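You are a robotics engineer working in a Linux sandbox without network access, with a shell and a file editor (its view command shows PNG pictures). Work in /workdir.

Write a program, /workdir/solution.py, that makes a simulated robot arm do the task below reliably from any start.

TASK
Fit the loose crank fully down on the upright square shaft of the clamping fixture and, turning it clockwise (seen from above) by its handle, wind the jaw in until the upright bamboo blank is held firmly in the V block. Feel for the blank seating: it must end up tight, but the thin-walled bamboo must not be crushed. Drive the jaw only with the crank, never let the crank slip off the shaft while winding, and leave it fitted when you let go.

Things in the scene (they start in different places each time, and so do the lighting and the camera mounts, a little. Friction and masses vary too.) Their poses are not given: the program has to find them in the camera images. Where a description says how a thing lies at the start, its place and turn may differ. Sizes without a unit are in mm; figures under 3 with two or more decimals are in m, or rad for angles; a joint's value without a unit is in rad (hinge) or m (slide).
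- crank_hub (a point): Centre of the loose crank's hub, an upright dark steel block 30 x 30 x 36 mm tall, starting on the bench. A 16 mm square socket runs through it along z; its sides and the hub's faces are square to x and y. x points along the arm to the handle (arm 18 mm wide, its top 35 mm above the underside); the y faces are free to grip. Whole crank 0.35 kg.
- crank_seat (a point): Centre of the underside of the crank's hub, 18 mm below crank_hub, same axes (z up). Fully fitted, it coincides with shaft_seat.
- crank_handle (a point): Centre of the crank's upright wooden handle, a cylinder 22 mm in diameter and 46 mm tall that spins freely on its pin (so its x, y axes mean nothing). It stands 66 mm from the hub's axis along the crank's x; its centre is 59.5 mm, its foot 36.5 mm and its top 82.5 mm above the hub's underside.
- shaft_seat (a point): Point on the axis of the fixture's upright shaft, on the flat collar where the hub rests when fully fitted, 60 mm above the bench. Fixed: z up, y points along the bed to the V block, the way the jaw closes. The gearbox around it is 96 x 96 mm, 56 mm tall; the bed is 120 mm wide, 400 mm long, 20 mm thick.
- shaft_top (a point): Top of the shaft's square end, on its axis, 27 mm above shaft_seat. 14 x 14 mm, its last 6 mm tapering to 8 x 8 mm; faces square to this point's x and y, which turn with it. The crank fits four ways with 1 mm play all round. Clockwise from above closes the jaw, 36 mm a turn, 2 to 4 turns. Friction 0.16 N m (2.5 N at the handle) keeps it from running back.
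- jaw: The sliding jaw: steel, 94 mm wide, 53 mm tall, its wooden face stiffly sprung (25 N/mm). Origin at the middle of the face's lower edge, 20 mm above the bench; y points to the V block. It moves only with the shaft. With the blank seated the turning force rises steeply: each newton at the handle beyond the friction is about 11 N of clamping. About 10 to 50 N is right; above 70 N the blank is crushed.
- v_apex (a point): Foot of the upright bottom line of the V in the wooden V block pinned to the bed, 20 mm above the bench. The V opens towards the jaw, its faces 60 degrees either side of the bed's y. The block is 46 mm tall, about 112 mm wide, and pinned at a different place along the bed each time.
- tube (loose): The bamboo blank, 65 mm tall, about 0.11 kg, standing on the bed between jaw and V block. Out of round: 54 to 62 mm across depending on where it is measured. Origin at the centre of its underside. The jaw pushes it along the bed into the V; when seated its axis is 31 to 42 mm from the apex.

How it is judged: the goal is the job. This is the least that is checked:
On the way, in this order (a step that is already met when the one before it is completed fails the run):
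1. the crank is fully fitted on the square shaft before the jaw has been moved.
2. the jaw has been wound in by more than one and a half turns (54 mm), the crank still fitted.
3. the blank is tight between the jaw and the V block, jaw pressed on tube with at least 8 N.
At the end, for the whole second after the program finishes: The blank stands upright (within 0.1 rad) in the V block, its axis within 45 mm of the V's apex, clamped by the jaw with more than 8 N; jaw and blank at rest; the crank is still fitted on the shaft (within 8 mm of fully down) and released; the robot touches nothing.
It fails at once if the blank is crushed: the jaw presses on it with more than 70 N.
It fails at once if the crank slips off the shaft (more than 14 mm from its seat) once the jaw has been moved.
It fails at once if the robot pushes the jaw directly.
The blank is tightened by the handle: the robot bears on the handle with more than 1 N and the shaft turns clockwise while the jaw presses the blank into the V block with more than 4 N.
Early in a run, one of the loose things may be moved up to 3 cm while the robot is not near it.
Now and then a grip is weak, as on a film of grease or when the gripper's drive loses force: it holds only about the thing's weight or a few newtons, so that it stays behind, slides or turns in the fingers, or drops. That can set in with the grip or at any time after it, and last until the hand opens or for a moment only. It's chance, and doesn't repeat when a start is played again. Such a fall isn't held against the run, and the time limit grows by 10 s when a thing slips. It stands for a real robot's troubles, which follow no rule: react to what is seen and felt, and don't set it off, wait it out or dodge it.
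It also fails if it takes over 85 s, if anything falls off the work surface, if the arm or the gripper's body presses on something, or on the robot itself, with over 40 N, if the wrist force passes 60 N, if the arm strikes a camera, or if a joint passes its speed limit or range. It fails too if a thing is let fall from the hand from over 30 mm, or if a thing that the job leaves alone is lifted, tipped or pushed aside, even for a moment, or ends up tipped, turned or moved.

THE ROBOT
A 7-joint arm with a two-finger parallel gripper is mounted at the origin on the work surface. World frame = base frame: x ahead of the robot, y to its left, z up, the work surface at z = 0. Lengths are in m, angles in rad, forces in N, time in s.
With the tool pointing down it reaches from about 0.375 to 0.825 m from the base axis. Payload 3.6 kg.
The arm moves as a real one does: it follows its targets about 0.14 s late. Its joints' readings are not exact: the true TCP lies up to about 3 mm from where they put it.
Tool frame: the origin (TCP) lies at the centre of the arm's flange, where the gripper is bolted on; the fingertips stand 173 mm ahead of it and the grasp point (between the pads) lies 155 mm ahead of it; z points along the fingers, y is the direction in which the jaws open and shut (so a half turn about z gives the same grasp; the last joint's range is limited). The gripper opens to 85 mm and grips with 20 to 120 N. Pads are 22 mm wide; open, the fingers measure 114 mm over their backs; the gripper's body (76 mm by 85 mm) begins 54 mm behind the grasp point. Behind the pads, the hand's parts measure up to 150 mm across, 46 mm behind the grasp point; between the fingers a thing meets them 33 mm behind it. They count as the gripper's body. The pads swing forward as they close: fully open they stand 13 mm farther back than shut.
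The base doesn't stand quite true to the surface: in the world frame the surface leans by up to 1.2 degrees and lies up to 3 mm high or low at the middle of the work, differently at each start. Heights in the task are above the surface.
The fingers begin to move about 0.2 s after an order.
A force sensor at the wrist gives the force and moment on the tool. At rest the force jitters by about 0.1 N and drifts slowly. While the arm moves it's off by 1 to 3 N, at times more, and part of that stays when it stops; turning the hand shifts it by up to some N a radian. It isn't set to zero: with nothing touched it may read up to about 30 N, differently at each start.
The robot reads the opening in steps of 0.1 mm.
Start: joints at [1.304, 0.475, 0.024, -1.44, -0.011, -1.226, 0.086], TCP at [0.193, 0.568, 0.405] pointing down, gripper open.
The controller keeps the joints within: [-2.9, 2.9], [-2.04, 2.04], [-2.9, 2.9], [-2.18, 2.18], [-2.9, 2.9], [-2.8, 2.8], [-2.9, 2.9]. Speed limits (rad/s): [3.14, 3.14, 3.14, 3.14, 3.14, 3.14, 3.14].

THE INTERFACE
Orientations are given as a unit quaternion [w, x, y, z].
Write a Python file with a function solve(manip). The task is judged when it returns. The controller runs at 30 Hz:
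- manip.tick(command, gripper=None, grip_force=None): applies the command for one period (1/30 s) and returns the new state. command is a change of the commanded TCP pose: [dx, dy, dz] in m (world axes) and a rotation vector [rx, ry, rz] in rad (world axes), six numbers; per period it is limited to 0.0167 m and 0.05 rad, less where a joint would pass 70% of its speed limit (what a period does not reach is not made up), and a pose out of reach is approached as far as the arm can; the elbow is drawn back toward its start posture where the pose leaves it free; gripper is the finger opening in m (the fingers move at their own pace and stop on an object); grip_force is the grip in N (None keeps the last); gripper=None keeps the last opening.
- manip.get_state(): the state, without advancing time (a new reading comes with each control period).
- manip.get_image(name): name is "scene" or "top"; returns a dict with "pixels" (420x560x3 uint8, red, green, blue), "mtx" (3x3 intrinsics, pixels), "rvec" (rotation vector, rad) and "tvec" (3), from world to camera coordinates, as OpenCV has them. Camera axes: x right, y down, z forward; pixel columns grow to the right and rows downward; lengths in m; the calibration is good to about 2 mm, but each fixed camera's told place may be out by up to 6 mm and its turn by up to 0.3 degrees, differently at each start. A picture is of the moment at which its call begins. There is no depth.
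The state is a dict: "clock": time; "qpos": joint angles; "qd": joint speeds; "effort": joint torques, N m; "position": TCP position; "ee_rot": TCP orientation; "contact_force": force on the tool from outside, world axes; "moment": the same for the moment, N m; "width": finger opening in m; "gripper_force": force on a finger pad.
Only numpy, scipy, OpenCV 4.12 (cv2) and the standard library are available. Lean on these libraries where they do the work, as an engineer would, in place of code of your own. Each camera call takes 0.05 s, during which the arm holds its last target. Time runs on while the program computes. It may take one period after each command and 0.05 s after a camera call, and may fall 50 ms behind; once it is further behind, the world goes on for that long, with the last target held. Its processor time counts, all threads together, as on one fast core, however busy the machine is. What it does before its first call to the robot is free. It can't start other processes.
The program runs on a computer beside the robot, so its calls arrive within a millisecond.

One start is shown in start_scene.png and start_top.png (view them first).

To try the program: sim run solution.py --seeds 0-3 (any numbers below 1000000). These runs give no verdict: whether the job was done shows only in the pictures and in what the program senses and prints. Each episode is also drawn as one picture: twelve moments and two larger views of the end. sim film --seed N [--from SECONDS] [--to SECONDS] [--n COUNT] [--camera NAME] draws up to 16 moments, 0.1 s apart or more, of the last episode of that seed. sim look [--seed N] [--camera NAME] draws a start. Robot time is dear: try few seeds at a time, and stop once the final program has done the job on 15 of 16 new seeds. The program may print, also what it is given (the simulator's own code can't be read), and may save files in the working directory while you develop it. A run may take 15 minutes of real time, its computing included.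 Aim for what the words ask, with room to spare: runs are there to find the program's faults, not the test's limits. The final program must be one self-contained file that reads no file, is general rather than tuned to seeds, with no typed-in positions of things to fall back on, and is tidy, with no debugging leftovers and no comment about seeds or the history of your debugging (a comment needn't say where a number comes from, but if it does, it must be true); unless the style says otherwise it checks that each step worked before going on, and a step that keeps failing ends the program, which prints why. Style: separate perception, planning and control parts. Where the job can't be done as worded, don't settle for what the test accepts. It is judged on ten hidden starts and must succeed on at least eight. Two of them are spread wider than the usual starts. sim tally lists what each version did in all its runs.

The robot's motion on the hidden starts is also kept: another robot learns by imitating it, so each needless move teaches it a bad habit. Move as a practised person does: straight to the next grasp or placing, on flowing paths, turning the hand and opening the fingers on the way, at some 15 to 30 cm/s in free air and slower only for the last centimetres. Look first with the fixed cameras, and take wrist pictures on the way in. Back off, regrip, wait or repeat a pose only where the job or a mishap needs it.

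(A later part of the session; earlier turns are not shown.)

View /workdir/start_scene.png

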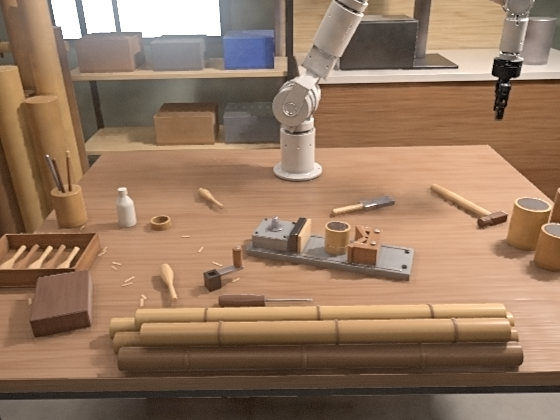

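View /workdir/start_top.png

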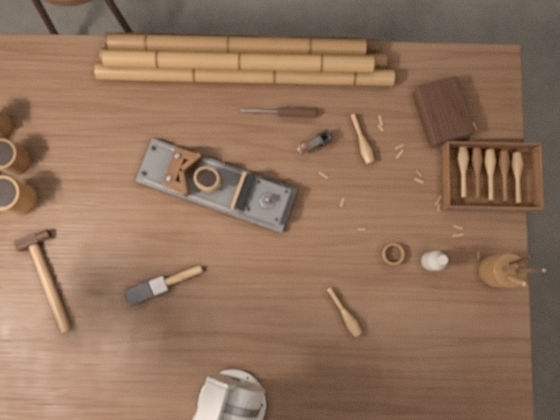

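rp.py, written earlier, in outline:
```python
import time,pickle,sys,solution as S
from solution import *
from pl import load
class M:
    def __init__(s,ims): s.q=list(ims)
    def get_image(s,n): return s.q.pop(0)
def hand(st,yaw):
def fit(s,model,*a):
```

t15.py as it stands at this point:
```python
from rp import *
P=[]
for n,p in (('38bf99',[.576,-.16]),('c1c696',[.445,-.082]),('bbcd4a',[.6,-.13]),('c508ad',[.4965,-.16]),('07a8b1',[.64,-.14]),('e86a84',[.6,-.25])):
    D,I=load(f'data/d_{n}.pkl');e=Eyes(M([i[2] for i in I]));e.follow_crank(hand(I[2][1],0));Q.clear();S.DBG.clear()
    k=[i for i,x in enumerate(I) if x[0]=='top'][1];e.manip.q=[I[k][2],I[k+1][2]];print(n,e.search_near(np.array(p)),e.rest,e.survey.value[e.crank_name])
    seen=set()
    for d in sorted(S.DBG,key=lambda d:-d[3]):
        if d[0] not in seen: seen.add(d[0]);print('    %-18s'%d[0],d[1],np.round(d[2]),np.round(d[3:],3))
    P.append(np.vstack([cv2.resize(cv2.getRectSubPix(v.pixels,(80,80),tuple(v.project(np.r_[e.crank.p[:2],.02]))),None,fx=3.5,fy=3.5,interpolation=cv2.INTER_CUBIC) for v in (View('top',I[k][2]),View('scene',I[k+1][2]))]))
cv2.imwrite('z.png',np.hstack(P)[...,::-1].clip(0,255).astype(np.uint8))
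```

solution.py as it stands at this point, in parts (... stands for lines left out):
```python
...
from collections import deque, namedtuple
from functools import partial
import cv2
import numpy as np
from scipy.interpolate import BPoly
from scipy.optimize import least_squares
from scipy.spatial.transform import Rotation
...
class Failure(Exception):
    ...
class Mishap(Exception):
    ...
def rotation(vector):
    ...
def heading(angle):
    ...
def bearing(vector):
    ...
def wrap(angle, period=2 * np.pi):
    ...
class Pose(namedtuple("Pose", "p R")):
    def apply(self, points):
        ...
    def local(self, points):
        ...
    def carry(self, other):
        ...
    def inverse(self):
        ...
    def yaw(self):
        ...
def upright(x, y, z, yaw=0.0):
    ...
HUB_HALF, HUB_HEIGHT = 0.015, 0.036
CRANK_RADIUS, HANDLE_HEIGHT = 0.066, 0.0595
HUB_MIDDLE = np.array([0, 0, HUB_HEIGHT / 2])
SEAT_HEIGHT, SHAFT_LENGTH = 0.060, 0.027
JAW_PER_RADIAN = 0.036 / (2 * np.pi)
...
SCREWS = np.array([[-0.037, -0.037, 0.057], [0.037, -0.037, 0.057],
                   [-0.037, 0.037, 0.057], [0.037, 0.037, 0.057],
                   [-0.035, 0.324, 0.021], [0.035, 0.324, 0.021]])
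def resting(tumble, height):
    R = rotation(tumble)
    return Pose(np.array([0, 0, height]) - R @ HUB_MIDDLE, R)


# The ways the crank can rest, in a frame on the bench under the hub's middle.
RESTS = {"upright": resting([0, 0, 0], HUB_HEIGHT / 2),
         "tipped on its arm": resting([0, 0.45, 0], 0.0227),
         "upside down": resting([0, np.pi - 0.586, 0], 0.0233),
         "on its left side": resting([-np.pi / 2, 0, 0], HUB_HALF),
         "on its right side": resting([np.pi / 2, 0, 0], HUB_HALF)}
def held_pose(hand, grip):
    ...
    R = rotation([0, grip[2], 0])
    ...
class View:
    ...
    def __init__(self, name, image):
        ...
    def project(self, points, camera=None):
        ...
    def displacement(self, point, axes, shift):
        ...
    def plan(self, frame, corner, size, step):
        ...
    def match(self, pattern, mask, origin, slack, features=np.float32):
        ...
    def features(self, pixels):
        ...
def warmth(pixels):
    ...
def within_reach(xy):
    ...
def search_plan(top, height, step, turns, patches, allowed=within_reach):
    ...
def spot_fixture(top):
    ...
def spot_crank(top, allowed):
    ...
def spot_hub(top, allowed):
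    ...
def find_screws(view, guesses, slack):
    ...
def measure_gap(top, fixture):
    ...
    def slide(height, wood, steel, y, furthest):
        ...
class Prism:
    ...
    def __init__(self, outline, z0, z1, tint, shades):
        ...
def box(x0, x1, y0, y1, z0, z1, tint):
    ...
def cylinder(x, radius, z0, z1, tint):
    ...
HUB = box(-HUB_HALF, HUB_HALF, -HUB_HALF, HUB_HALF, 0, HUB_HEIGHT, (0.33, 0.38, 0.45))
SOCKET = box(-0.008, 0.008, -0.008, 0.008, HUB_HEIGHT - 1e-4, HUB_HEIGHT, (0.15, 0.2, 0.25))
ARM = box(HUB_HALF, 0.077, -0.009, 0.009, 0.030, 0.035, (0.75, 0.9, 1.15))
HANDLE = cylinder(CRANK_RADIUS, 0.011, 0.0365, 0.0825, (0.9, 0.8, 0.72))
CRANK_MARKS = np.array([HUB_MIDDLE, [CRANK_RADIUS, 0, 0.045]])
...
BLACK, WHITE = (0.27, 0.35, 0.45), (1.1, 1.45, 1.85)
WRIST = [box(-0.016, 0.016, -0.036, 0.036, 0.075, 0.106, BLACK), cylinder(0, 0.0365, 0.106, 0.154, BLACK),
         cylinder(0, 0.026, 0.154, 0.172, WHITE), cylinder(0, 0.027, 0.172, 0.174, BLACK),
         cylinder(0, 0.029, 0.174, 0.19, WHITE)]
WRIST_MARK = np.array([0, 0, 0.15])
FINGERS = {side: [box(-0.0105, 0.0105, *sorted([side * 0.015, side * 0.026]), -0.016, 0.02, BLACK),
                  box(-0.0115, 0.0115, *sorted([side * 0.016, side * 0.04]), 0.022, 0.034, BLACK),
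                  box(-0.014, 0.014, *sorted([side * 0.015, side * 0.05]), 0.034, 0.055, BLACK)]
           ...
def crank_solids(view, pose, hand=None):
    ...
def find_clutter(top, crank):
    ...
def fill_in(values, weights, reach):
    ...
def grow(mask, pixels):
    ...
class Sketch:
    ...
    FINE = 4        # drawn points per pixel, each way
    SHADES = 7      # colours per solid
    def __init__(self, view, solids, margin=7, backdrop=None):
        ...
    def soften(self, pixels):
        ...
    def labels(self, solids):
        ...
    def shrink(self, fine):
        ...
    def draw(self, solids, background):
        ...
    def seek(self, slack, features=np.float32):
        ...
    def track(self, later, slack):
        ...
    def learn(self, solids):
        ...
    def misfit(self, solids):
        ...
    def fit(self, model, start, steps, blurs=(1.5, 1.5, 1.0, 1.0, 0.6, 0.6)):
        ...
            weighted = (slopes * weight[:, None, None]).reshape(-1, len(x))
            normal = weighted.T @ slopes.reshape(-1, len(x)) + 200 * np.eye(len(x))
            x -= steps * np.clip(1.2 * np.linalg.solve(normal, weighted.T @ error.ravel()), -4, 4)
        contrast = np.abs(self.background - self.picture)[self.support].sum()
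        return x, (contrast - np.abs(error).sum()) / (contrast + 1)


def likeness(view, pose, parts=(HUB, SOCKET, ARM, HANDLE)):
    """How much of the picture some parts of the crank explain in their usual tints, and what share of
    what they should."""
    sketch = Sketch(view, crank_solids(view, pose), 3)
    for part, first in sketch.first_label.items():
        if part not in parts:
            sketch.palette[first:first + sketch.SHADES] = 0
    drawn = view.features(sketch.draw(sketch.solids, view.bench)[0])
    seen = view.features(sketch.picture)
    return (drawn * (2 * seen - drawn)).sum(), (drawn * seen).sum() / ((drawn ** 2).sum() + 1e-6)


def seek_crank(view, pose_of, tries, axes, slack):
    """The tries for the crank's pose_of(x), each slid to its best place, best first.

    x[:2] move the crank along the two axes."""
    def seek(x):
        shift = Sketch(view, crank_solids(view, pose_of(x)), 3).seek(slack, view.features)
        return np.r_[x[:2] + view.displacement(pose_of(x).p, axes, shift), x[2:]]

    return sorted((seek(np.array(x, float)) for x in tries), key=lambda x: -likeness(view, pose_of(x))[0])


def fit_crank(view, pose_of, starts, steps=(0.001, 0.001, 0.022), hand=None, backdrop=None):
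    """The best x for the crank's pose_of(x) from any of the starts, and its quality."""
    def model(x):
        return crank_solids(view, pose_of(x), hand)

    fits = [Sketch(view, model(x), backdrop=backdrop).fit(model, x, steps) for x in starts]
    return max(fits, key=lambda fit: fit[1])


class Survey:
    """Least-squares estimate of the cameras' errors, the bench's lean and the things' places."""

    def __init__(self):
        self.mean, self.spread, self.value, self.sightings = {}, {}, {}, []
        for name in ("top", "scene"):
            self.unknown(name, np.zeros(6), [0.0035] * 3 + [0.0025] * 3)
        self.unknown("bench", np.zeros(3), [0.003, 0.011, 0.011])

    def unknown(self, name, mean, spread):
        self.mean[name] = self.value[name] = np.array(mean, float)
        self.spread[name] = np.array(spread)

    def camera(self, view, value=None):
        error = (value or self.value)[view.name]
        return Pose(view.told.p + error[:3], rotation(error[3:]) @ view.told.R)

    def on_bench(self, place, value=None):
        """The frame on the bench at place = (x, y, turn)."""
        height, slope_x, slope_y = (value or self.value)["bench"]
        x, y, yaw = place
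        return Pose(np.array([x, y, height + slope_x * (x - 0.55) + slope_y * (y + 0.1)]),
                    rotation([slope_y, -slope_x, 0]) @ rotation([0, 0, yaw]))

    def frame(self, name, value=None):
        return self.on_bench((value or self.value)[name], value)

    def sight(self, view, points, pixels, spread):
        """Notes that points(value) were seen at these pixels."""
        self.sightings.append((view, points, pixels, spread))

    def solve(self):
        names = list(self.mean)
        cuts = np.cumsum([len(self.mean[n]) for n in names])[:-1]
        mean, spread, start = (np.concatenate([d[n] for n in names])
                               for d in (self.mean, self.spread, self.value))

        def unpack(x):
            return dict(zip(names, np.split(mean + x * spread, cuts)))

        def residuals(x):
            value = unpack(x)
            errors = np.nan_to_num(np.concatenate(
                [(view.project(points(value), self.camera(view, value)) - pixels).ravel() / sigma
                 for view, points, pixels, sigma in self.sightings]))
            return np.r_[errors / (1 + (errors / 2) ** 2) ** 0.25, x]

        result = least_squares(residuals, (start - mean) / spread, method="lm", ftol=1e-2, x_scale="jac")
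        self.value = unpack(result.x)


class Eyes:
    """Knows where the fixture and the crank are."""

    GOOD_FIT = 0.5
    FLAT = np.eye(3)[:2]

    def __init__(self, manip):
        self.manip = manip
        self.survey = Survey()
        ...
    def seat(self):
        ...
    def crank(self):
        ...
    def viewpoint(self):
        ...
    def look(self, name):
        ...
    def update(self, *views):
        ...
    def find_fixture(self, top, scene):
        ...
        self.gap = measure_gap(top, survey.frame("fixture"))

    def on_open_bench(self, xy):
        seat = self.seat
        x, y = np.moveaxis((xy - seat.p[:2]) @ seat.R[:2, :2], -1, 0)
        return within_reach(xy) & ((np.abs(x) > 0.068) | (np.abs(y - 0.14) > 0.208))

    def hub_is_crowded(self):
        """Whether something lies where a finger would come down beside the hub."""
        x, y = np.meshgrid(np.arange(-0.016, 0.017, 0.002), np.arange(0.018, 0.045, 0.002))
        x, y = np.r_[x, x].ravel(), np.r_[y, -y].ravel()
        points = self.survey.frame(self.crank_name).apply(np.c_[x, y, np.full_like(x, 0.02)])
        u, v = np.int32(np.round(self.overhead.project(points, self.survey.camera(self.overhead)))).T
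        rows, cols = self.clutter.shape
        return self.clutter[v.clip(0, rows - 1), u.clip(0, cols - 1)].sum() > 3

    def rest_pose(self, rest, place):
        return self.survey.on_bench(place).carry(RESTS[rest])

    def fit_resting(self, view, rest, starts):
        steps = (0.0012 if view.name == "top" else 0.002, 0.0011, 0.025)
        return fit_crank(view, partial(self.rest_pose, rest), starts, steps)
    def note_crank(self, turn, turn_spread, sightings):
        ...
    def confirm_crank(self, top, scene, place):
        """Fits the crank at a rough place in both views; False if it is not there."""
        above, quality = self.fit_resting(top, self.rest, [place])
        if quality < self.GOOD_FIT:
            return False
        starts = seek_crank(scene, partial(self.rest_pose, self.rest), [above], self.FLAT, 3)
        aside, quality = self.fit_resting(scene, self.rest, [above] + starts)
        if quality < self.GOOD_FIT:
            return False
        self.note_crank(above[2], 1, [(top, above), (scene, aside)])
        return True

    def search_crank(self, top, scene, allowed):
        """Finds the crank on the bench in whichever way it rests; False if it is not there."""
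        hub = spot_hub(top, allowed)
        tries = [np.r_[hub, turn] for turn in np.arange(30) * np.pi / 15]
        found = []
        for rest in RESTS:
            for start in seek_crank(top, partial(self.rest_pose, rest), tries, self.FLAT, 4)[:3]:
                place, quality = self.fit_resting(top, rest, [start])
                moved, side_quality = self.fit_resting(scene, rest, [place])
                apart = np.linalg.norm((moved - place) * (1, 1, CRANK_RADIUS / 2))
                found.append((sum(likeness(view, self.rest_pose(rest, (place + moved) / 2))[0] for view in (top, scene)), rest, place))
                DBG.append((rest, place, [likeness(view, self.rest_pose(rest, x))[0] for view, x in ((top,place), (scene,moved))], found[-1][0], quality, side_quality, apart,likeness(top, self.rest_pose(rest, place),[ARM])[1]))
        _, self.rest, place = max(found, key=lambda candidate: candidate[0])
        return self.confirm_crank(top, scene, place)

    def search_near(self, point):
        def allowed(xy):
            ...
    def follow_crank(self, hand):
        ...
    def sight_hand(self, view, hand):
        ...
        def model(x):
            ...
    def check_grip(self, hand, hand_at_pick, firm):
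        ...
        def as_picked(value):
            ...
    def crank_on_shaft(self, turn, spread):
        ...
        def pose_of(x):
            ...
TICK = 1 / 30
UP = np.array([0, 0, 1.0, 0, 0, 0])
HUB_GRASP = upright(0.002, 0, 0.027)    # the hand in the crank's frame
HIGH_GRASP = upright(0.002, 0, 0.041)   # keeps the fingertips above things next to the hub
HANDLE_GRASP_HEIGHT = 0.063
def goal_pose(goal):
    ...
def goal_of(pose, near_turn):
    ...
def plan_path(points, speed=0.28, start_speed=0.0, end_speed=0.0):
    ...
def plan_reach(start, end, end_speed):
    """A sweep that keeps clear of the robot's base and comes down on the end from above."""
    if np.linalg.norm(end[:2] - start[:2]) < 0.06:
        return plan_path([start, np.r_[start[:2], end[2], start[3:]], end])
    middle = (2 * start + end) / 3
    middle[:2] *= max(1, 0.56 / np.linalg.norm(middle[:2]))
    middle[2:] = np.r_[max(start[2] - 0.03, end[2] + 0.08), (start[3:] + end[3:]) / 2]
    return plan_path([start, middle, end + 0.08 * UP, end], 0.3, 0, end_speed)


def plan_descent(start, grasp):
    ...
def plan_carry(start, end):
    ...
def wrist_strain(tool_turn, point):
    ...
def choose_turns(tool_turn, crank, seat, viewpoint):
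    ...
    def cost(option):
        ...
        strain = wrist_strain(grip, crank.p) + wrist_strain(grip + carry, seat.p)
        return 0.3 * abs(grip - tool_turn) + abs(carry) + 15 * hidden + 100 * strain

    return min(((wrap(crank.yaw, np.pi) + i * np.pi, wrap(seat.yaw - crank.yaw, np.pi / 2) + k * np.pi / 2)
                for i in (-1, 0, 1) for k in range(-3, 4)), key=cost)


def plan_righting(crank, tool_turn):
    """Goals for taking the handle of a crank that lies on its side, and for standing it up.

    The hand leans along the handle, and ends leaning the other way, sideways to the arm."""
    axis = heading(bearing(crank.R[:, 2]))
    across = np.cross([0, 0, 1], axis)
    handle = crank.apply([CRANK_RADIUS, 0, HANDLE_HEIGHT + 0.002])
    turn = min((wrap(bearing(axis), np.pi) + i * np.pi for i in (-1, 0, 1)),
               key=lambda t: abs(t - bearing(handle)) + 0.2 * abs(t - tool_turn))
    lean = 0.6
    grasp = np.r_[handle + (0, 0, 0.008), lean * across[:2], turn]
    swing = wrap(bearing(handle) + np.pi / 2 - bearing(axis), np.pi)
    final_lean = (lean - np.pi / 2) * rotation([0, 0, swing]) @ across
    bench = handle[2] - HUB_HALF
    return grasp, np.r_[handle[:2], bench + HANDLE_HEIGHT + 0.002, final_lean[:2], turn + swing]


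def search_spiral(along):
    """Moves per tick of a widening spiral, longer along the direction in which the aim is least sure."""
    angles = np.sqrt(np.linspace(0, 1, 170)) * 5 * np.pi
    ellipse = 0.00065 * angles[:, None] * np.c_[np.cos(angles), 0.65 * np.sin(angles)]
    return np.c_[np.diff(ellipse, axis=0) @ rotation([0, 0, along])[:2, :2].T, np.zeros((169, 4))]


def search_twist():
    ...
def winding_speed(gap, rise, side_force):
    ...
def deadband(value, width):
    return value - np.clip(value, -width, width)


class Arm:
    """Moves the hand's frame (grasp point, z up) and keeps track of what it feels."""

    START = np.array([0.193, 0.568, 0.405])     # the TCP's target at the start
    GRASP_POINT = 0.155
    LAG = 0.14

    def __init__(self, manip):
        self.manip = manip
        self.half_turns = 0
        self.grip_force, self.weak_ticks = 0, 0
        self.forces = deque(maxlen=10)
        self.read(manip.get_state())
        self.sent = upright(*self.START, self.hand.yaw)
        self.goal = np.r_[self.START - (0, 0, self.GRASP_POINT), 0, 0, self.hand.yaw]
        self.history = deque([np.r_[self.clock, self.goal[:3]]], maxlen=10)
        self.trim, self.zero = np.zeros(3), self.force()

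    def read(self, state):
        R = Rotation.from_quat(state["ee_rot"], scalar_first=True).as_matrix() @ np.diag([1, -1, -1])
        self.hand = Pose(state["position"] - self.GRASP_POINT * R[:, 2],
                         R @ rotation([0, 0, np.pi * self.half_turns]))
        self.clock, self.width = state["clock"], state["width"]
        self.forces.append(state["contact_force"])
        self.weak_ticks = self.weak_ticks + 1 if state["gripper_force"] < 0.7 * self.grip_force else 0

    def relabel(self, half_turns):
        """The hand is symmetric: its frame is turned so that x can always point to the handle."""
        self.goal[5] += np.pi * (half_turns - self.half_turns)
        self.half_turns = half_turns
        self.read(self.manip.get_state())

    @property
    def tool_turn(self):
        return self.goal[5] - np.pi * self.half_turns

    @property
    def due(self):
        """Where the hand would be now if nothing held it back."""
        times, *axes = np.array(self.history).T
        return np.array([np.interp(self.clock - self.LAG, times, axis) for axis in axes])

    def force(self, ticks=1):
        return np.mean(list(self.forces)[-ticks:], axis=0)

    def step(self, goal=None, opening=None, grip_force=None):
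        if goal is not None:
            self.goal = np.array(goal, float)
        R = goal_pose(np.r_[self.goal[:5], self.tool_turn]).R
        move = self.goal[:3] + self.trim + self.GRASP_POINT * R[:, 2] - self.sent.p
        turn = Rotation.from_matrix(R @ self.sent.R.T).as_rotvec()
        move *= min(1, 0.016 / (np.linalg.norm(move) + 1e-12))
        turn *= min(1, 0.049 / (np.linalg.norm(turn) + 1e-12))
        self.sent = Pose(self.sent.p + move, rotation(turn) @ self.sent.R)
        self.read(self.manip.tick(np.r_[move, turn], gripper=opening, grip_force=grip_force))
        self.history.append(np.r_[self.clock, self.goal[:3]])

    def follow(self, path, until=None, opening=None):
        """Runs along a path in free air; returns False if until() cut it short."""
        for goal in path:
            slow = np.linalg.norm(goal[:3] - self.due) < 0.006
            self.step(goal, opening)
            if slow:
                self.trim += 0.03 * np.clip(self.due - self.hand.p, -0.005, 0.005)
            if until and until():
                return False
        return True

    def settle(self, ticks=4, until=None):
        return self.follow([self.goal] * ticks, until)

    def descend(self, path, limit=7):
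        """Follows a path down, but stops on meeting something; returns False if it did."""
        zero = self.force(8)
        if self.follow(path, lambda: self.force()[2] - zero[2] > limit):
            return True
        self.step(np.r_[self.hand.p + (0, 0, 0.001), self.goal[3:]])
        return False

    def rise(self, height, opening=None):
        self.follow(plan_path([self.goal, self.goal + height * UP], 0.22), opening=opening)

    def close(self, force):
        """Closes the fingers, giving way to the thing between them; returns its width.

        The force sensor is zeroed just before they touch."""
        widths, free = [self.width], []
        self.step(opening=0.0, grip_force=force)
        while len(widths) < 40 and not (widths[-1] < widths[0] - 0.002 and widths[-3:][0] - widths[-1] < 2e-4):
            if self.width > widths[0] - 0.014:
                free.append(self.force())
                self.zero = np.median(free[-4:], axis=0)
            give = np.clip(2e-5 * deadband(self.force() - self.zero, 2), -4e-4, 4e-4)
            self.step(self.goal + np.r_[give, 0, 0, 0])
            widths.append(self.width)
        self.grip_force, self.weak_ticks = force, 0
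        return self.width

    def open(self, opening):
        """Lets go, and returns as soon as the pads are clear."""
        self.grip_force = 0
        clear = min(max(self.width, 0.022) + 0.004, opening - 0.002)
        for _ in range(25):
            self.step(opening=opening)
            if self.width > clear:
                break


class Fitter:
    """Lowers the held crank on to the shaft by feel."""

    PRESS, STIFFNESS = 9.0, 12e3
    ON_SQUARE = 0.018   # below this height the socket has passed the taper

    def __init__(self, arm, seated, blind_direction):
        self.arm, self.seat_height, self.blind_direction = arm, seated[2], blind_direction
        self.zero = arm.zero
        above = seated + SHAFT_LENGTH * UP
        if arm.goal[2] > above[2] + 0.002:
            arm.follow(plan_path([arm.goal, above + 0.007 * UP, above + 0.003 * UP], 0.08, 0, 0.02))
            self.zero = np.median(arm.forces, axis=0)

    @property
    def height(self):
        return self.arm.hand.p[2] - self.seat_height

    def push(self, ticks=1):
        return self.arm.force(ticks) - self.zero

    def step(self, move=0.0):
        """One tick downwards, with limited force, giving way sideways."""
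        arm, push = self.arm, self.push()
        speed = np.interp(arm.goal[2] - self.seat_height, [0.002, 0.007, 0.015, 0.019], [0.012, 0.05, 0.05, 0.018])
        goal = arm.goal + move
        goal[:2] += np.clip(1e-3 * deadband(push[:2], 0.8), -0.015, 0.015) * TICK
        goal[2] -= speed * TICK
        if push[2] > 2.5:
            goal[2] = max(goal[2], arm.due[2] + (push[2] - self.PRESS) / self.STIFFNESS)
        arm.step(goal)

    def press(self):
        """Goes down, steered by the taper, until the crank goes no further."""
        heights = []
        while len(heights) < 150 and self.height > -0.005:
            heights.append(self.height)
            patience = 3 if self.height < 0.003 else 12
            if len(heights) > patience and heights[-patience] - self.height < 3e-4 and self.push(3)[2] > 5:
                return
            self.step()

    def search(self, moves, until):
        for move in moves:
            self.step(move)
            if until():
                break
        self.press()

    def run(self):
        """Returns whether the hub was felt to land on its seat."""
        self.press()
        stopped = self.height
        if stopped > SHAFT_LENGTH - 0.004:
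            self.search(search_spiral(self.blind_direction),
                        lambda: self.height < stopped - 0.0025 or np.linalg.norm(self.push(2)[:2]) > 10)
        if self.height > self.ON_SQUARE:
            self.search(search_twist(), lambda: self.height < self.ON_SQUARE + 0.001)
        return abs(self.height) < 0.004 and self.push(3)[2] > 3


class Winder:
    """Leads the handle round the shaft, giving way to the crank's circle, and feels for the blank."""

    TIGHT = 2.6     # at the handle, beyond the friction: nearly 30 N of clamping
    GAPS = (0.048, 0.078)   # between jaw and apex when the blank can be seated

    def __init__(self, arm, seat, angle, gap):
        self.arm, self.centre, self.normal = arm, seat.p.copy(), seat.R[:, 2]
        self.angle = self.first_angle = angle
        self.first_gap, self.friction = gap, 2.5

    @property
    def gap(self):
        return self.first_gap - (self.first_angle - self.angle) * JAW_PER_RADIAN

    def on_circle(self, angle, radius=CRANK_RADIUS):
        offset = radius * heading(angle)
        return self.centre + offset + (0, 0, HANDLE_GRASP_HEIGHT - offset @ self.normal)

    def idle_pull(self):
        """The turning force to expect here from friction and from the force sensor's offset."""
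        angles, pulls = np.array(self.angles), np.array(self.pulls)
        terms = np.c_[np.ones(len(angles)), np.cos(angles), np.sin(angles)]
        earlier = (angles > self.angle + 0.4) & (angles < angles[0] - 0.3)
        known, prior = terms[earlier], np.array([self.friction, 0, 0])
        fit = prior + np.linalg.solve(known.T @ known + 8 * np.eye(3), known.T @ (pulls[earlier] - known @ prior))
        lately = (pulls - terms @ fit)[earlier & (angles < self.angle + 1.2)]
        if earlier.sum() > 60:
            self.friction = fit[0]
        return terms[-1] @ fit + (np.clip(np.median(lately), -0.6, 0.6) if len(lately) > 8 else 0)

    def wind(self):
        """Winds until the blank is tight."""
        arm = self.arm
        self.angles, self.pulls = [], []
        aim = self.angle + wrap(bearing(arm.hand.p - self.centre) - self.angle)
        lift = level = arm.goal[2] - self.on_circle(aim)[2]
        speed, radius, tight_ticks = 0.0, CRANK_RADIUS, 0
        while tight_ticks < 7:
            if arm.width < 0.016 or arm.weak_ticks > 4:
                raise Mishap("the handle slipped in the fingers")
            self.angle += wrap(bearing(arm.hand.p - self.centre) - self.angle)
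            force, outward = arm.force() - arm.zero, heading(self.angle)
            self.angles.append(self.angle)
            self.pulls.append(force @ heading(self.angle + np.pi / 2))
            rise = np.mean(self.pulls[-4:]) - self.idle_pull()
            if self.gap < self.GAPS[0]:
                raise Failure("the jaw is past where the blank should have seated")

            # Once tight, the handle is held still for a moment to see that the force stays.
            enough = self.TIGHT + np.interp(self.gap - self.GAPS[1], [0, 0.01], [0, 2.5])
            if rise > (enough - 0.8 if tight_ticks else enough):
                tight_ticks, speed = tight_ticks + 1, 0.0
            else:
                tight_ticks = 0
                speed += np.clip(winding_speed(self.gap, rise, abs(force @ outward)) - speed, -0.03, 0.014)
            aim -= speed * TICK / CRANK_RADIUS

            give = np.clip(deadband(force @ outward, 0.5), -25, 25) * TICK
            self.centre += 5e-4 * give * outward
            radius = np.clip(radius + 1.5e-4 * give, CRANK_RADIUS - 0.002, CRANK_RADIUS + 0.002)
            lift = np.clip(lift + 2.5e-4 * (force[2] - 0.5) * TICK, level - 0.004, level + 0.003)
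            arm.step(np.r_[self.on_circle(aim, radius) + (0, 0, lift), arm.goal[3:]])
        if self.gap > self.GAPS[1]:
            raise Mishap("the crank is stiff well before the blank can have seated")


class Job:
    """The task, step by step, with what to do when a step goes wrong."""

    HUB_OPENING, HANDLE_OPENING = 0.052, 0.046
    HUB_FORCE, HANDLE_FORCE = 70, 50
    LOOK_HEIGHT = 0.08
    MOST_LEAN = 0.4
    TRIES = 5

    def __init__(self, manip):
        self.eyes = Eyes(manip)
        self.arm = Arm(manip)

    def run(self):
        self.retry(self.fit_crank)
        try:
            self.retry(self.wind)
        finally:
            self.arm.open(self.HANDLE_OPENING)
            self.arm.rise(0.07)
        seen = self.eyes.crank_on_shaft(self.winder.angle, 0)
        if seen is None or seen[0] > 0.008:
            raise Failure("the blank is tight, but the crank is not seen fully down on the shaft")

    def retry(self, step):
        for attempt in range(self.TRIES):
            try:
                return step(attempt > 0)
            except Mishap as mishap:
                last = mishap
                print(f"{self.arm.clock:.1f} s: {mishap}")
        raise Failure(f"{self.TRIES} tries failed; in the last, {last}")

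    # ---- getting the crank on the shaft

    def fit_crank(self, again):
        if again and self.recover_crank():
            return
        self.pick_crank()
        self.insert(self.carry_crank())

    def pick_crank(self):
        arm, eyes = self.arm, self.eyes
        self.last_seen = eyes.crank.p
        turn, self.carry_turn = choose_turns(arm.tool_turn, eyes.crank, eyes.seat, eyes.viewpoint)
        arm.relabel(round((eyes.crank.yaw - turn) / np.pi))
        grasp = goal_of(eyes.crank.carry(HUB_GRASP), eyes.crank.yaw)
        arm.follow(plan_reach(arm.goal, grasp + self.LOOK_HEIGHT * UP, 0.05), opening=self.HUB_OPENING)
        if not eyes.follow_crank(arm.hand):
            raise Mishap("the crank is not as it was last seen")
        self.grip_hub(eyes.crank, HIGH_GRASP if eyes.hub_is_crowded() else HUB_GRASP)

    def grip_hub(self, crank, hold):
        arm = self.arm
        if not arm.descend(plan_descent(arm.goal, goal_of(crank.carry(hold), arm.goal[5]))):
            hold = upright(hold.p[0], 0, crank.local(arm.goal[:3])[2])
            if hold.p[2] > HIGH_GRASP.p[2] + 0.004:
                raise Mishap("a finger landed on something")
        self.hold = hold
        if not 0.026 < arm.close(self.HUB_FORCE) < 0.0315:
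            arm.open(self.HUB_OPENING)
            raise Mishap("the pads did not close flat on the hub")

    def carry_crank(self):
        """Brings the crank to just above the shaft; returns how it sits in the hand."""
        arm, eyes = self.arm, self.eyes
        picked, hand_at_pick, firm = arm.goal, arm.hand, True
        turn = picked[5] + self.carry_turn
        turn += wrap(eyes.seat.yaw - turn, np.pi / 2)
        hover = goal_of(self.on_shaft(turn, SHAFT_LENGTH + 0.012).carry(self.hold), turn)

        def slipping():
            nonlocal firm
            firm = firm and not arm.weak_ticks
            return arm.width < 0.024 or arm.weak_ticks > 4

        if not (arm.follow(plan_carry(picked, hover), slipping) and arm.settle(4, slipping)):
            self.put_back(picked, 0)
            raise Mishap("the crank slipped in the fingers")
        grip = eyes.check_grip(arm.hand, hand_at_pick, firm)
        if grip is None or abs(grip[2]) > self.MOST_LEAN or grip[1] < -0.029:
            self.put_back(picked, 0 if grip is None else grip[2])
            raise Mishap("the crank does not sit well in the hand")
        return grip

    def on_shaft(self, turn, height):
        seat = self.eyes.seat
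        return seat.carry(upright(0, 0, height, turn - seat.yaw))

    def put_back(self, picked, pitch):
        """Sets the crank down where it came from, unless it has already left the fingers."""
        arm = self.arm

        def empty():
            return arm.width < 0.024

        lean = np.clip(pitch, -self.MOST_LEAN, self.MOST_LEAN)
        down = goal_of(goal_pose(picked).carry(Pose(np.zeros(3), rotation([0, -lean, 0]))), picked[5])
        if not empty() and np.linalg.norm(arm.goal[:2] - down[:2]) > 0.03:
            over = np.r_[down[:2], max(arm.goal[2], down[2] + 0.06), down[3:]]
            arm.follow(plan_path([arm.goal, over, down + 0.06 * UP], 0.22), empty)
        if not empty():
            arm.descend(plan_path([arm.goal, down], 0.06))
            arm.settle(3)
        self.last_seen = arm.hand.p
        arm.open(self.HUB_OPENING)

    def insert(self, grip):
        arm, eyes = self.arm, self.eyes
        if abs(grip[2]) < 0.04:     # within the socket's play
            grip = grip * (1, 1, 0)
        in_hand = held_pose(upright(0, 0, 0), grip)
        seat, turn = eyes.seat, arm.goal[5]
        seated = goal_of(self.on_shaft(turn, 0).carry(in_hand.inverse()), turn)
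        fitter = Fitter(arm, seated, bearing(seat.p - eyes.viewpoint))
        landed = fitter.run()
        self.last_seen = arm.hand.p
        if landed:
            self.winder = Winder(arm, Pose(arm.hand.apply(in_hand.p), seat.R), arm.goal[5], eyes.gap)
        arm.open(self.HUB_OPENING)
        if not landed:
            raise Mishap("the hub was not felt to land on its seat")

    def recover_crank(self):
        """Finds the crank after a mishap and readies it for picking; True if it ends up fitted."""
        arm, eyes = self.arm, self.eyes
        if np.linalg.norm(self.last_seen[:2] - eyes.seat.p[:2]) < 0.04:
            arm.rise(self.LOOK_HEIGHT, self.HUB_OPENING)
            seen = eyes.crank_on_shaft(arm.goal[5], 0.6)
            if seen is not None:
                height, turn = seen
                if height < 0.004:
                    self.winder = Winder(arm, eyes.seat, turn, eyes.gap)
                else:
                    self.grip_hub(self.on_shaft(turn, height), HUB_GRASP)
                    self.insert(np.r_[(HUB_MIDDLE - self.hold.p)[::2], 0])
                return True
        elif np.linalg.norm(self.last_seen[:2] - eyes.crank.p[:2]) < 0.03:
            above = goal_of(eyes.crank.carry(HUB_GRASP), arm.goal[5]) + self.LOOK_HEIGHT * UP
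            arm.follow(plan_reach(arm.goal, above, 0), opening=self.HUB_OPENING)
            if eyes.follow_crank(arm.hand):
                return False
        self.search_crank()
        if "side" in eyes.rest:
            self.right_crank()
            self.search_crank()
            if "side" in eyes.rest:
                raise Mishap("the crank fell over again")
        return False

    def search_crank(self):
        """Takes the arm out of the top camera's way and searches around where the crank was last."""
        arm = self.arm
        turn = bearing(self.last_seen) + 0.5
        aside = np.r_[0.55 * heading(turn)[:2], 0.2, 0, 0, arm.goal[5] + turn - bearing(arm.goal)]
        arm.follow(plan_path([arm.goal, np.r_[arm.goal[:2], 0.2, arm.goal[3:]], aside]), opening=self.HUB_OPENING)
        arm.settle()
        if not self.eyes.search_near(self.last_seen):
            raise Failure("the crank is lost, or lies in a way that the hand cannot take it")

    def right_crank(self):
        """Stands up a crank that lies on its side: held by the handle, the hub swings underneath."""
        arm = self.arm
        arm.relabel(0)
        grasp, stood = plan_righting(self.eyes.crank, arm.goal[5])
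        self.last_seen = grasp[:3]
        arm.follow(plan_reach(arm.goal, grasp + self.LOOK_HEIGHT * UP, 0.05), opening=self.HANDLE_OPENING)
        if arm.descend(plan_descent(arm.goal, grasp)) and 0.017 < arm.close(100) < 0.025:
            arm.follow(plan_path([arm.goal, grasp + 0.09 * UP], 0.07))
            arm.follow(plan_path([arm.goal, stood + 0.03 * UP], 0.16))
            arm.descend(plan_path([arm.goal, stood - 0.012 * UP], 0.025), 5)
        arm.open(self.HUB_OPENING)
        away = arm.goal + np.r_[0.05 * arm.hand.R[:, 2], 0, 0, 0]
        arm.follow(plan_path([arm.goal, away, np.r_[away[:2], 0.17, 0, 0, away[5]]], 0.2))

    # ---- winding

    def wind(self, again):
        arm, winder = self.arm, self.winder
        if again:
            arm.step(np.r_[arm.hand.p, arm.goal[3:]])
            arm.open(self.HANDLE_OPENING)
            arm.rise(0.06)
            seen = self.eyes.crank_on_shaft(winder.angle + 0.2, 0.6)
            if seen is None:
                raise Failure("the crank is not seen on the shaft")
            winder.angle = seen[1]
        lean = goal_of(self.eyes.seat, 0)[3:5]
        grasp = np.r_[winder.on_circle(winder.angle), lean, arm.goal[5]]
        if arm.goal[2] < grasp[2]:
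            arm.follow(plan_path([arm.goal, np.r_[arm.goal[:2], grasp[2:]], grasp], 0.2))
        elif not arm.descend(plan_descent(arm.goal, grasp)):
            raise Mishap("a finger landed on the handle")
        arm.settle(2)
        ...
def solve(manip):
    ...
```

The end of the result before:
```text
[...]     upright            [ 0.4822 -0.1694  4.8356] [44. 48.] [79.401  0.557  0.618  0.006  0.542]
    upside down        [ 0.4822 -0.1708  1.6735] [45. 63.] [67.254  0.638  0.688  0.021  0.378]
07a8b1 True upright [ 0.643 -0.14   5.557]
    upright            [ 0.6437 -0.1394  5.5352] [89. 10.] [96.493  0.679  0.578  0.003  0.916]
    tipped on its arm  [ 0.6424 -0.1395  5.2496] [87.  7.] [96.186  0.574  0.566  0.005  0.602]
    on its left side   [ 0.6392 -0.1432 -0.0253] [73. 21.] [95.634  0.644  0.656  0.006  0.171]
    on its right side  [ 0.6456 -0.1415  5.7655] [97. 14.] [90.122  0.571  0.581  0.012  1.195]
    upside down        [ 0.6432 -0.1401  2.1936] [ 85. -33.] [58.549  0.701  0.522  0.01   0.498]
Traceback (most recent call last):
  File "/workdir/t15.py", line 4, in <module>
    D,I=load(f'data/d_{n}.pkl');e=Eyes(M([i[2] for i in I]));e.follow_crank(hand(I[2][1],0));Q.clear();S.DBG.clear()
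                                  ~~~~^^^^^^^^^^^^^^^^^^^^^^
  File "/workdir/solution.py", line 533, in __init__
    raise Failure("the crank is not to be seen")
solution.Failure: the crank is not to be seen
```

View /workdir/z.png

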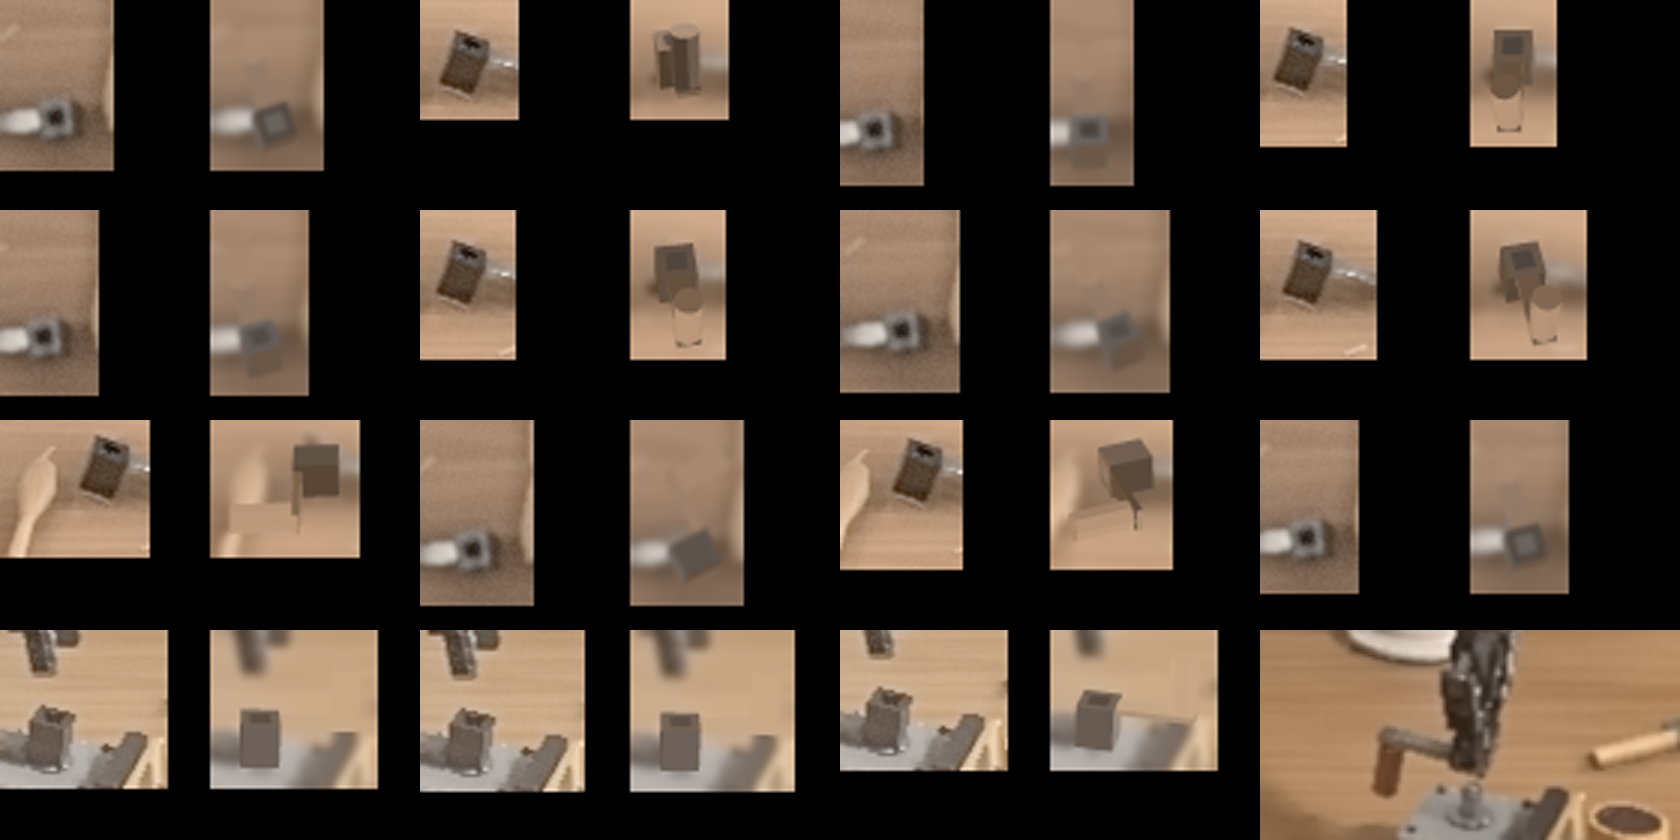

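```bash
cd /workdir; export OMP_NUM_THREADS=1 OPENBLAS_NUM_THREADS=1; cat > t16.py <<'E'
from rp import *
D,I=load('data/d_e86a84.pkl')
try: e=Eyes(M([i[2] for i in I]))
except Exception as x: print(x)
print(Q[:4],I[0][0],I[1][0],S.DBG[:1])
A=np.hstack([I[0][2]['pixels'],I[1][2]['pixels'],I[2][2]['pixels']])
D,I=load('data/d_07a8b1.pkl');B=np.hstack([cv2.resize(cv2.getRectSubPix(v.pixels,(80,60),tuple(v.project(np.r_[.64,-.14,.02]))),None,fx=7,fy=7,interpolation=cv2.INTER_CUBIC) for v in (View('top',I[4][2]),View('scene',I[5][2]),View('scene',I[6][2]))])
cv2.imwrite('z.png',np.vstack([A,np.hstack((T+T+T+T)[:4]),B])[...,::-1].clip(0,255).astype(np.uint8))
E
python3 t16.py
```

View /workdir/z.png

```text
the crank is not to be seen
[77, 39, 39, 77] top scene [('upright', array([ 0.5765, -0.3338,  2.5747]), [np.float32(79.04051), np.float32(-22.8106)], np.float32(52.760395), np.float32(0.77526534), np.float32(0.39657888), np.float64(0.010114034951197724), np.float32(0.9040586))]
```

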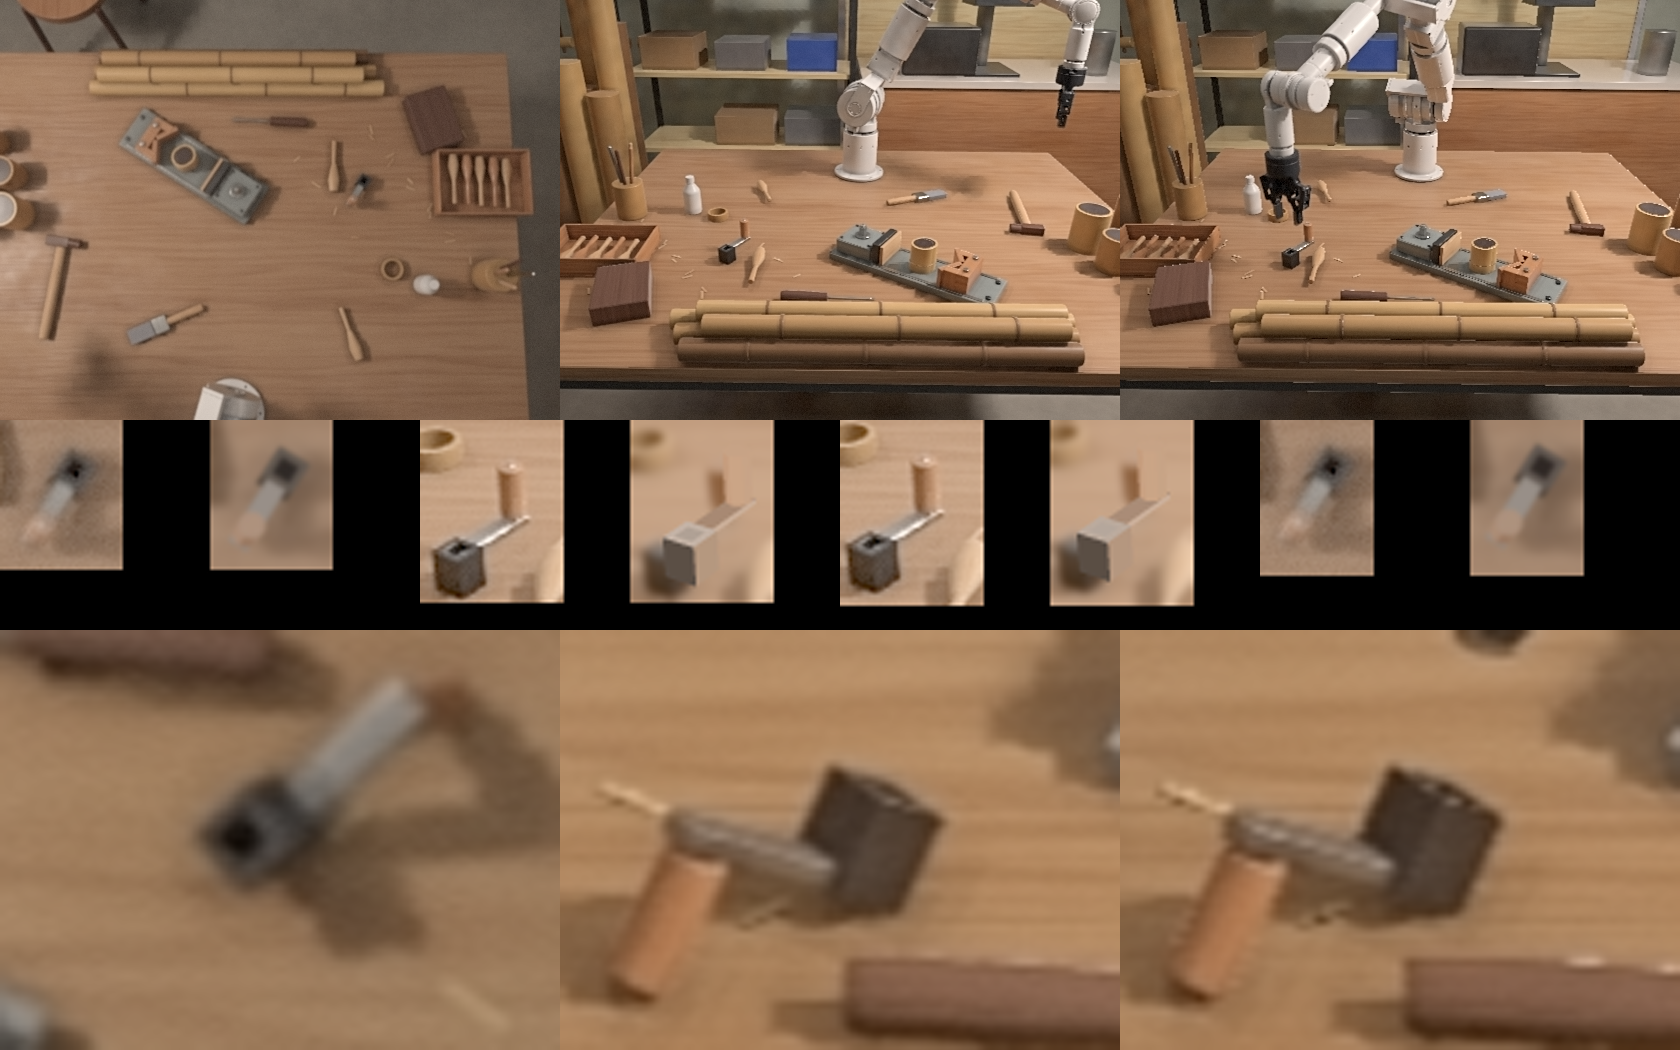

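```bash
cd /workdir; python3 - <<'E'
s=open('solution.py').read()
def R(a,b):
    global s
    assert s.count(a)==1,(s.count(a),a)
    s=s.replace(a,b)
R("np.pi - 0.586","np.pi + 0.586")
R("[above], self.FLAT, 3)","[above], self.FLAT, 9)")
a=s.index("                place, quality = self.fit_resting(top, rest");b=s.index("        _, self.rest, place = max")
s=s[:a]+'''                above, top_quality = self.fit_resting(top, rest, [start])
                aside, scene_quality = self.fit_resting(scene, rest, [above])
                pose = self.rest_pose(rest, (above + aside) / 2)
                score = likeness(top, pose) + likeness(scene, pose) + 100 * (top_quality + scene_quality)
                found.append((score, rest, above))
                DBG.append((rest, above, [0], score))
'''+s[b:]
R("self.FLAT, 4)[:3]","self.FLAT, 4)[:2]")
a=s.index("def likeness");b=s.index("def seek_crank")
s=s[:a]+'''def likeness(view, pose):
    """How much of the picture the crank explains at this pose, drawn in its usual tints."""
    sketch = Sketch(view, crank_solids(view, pose), 3)
    drawn = view.features(sketch.draw(sketch.solids, view.bench)[0])
    return (drawn * (2 * view.features(sketch.picture) - drawn)).sum()


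'''+s[b:]
R("-likeness(view, pose_of(x))[0]","-likeness(view, pose_of(x))")
R("GOOD_FIT = 0.5","GOOD_FIT = 0.52")
R('''    def rest_pose(self''','''    def free_spot(self, near):
        """A place on the bench, well within reach, with room all round it."""
        step = 0.005
        x, y = np.meshgrid(np.arange(0.25, 0.8, step), np.arange(-0.6, 0.6, step))
        points = np.dstack([x, y, np.zeros_like(x)])
        free = self.on_open_bench(points[..., :2]) & ~self.cluttered(points)
        room = step * cv2.distanceTransform(np.uint8(free), cv2.DIST_L2, 5)
        merit = (np.minimum(room, 0.13) - 0.1 * np.hypot(x - near[0], y - near[1])
                 - np.maximum(np.abs(np.hypot(x, y) - 0.56) - 0.08, 0))
        return points.reshape(-1, 3)[np.argmax(merit)]

    def rest_pose(self''')
R('''        points = self.survey.frame(self.crank_name).apply(np.c_[x, y, np.full_like(x, 0.02)])
        u, v = np.int32(np.round(self.overhead.project(points, self.survey.camera(self.overhead)))).T
        rows, cols = self.clutter.shape
        return self.clutter[v.clip(0, rows - 1), u.clip(0, cols - 1)].sum() > 3
''','''        points = self.survey.frame(self.crank_name).apply(np.c_[x, y, np.full_like(x, 0.02)])
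        return self.cluttered(points).sum() > 3
''')
R('''    def hub_is_crowded''','''    def cluttered(self, points):
        uv = np.int32(np.round(self.overhead.project(points, self.survey.camera(self.overhead))))
        rows, cols = self.clutter.shape
        return self.clutter[uv[..., 1].clip(0, rows - 1), uv[..., 0].clip(0, cols - 1)]

    def hub_is_crowded''')
a=s.index("def plan_righting");b=s.index("def search_spiral")
s=s[:a]+'''def pad_turn(turn, point):
    """Of the tool's two turns for the same grasp, the one that is easier on the last joint."""
    return bearing(point) + wrap(turn - bearing(point), np.pi)


def plan_righting(crank, spot):
    """Goals for a crank that lies on its side: take the hub, lay it down, take the handle, stand it up.

    It is laid at the spot with its handle across the arm's reach, where the hand can lean both ways."""
    axis, hub = bearing(crank.R[:, 2]), crank.apply(HUB_MIDDLE)
    swing = wrap(bearing(spot) + np.pi / 2 - axis, np.pi)
    take = np.r_[hub + (0, 0, 0.008), 0, 0, pad_turn(axis + np.pi / 2, hub)]
    to_handle = rotation([0, 0, swing]) @ crank.R @ ([CRANK_RADIUS, 0, HANDLE_HEIGHT + 0.002] - HUB_MIDDLE)
    lay = np.r_[spot[:2] - to_handle[:2] / 2, spot[2] + HUB_HALF + 0.009, 0, 0, take[5] + swing]
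    lean = np.pi / 4 * heading(axis + swing + np.pi / 2)[:2]
    handle = np.r_[lay[:3] + to_handle, lean, pad_turn(axis + swing, spot)]
    stand = np.r_[handle[:2], spot[2] + HANDLE_HEIGHT + 0.002, -lean, handle[5]]
    return take, lay, handle, stand


'''+s[b:]
a=s.index("    def right_crank");b=s.index("    # ---- winding")
s=s[:a]+'''    def right_crank(self):
        """Stands up a crank that lies on its side: held by the handle, the hub swings underneath."""
        arm, eyes = self.arm, self.eyes
        arm.relabel(0)
        take, lay, handle, stand = plan_righting(eyes.crank, eyes.free_spot(eyes.crank.p))
        self.last_seen = take[:3]
        self.grasp(take, 0.058, self.HUB_FORCE, 0.036)
        arm.follow(plan_path([arm.goal, take + 0.07 * UP, lay + 0.07 * UP, lay + 0.015 * UP], 0.2))
        self.last_seen = handle[:3]
        self.set_down(lay, 0.058)
        self.grasp(handle, self.HANDLE_OPENING, 100, 0.022)
        arm.follow(plan_path([arm.goal, handle + 0.08 * UP], 0.07))
        arm.follow(plan_path([arm.goal, stand + 0.025 * UP], 0.16))
        self.set_down(stand, self.HANDLE_OPENING)
        away = arm.goal + np.r_[0.05 * arm.hand.R[:, 2], 0, 0, 0]
        arm.follow(plan_path([arm.goal, away, np.r_[away[:2], 0.17, 0, 0, away[5]]], 0.2))

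    def grasp(self, goal, opening, force, width):
        arm = self.arm
        arm.follow(plan_reach(arm.goal, goal + self.LOOK_HEIGHT * UP, 0.04), opening=opening)
        if not (arm.descend(plan_descent(arm.goal, goal)) and abs(arm.close(force) - width) < 0.004):
            arm.open(opening)
            raise Mishap("the fallen crank could not be gripped")

    def set_down(self, goal, opening):
        self.arm.descend(plan_path([self.arm.goal, goal - 0.01 * UP], 0.025), 5)
        self.arm.open(opening)

'''+s[b:]
R("return points.reshape(-1, 3)[np.argmax(merit)]","return self.survey.on_bench(points.reshape(-1, 3)[np.argmax(merit)]).p")
R('''    if np.linalg.norm(end[:2] - start[:2]) < 0.06:
        return plan_path([start, np.r_[start[:2], end[2], start[3:]], end])''','''    if np.linalg.norm(end[:2] - start[:2]) < 0.12:
        return plan_path([start, np.r_[start[:2], end[2] + 0.01, start[3:]], end])''')
R('''            self.search_crank()
            if "side" in eyes.rest:
                raise Mishap("the crank fell over again")
''','''            self.search_crank()
        if eyes.rest == "upside down":
            raise Failure("the crank lies upside down, and the hand cannot turn it over")
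        if "side" in eyes.rest:
            raise Mishap("the crank fell over again")
''')
R('''        elif np.linalg.norm(self.last_seen[:2] - eyes.crank.p[:2]) < 0.03:''','''        elif "side" not in eyes.rest and np.linalg.norm(self.last_seen[:2] - eyes.crank.p[:2]) < 0.03:''')
R("the crank is lost, or lies in a way that the hand cannot take it","the crank is not to be found on the bench")
R('''            if slow:
''','''            if np.linalg.norm(self.due - self.hand.p) > 0.03:
                raise Failure("the arm cannot reach where it has to go")
            if slow:
''')
R('''        turn = bearing(self.last_seen) + 0.5
''','''        turn = bearing(self.last_seen) + 0.55
''')
open('solution.py','w').write(s)
E
cat >> t15.py <<'E'
D,I=load('data/d_07a8b1.pkl');e=Eyes(M([i[2] for i in I]));e.follow_crank(hand(I[2][1],0));e.manip.q=[I[-3][2]];Q.clear();print(e.crank_on_shaft(1.198,.6),Q)
for n,a in (('4d69ae',-13.56),('1468ce',-13.52),('a1a009',-18.28),('bc5794',-9.975),('32e0df',-21.07)):
    e,*_=replay(f'data/c_{n}.pkl');D,I=load(f'data/c_{n}.pkl')
    for o in (-.45,.4): e.manip.q=[I[-1][2]];Q.clear();r=e.crank_on_shaft(a+o,.6);print(n,r if r is None else r-[0,a],Q)
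print(e.free_spot([.5,-.15]))
E
export OMP_NUM_THREADS=1 OPENBLAS_NUM_THREADS=1; python3 rp.py|cut -c1-50; python3 t15.py
```

```text
0 [64, 81, 81, 68, 81, 73, 65, 65] [-0.0042 -0.012
1 [68, 72, 72, 82, 72, 80, 63, 63] [-0.0072 -0.008
2 [66, 75, 75, 61, 75, 71, 74, 74] [-0.0068 -0.010
3 [73, 80, 79, 62, 78, 69, 72, 72] [ 0.0015 -0.008
4 [71, 74, 74, 66, 76, 69, 69, 69] [-0.0034 -0.008
5 [74, 68, 53, 72, 67] None None None
6 [77, 80, 61, 77, 80, 79, 73, 73] [ 0.0031 -0.010
7 [73, 78, 78, 72, 78, 69, 68, 68] [ 0.0005 -0.009
8 [68, 80, 80, 65, 80, 66, 65, 59] [ 0.0009 -0.008
9 [78, 82, 82, 68, 75, 65, 72, 72] [ 0.0023 -0.009
10 [70, 76, 76, 72, 70, 76, 78, 78] [-0.008  -0.01
11 [70, 76, 76, 73, 73, 74, 71, 71] [-0.0036 -0.00
12 [71, 79, 79, 71, 78, 76, 67, 67] [-0.0051 -0.00
13 [74, 75, 75, 71, 78, 67, 72, 72] [-0.0016 -0.01
38bf99 True tipped on its arm [ 0.578  -0.1732  4.7644]
    tipped on its arm  [ 0.5777 -0.1729  4.7804] [0] [246.571]
    on its right side  [ 0.5778 -0.1741  5.3916] [0] [203.33]
    upright            [ 0.5778 -0.1733  5.0457] [0] [193.26]
    upside down        [ 0.576  -0.1746  1.6905] [0] [186.175]
    on its left side   [ 0.5765 -0.1724  4.7478] [0] [175.376]
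c1c696 True on its right side [ 0.4288 -0.0841  4.7894]
    on its right side  [ 0.4279 -0.0829  4.7861] [0] [227.457]
    on its left side   [ 0.4296 -0.0827  3.725 ] [0] [172.548]
    upright            [ 0.4277 -0.0834  4.5306] [0] [166.832]
    tipped on its arm  [ 0.4289 -0.0822  4.2869] [0] [126.242]
    upside down        [ 0.4272 -0.0862  1.39  ] [0] [125.041]
bbcd4a True tipped on its arm [ 0.5986 -0.1355  4.7808]
    tipped on its arm  [ 0.5977 -0.1343  4.7868] [0] [299.849]
    on its right side  [ 0.5947 -0.1399  5.1173] [0] [236.933]
    upright            [ 0.5974 -0.1381  4.7016] [0] [222.583]
    on its left side   [ 0.598  -0.1341  3.9693] [0] [214.571]
    upside down        [ 0.5975 -0.1302  4.4674] [0] [190.959]
c508ad True on its right side [ 0.4796 -0.1621  5.3042]
    on its right side  [ 0.4795 -0.1633  5.306 ] [0] [291.054]
    on its left side   [ 0.4797 -0.1675  4.3549] [0] [243.105]
    tipped on its arm  [ 0.4808 -0.1616  4.7429] [0] [204.482]
    upright            [ 0.4822 -0.1694  4.8356] [0] [196.902]
    upside down        [ 0.4819 -0.1677  1.858 ] [0] [196.705]
07a8b1 True upside down [ 0.6437 -0.1388  2.3178]
    upside down        [ 0.643  -0.1393  2.326 ] [0] [314.024]
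    upright            [ 0.6441 -0.1394  5.524 ] [0] [222.352]
    tipped on its arm  [ 0.6453 -0.1392  5.5463] [0] [212.431]
    on its right side  [ 0.6456 -0.1415  5.7655] [0] [205.289]
    on its left side   [ 0.6425 -0.1416  5.3868] [0] [197.637]
Traceback (most recent call last):
  File "/workdir/t15.py", line 4, in <module>
    D,I=load(f'data/d_{n}.pkl');e=Eyes(M([i[2] for i in I]));e.follow_crank(hand(I[2][1],0));Q.clear();S.DBG.clear()
                                  ~~~~^^^^^^^^^^^^^^^^^^^^^^
  File "/workdir/solution.py", line 528, in __init__
    raise Failure("the crank is not to be seen")
solution.Failure: the crank is not to be seen
```

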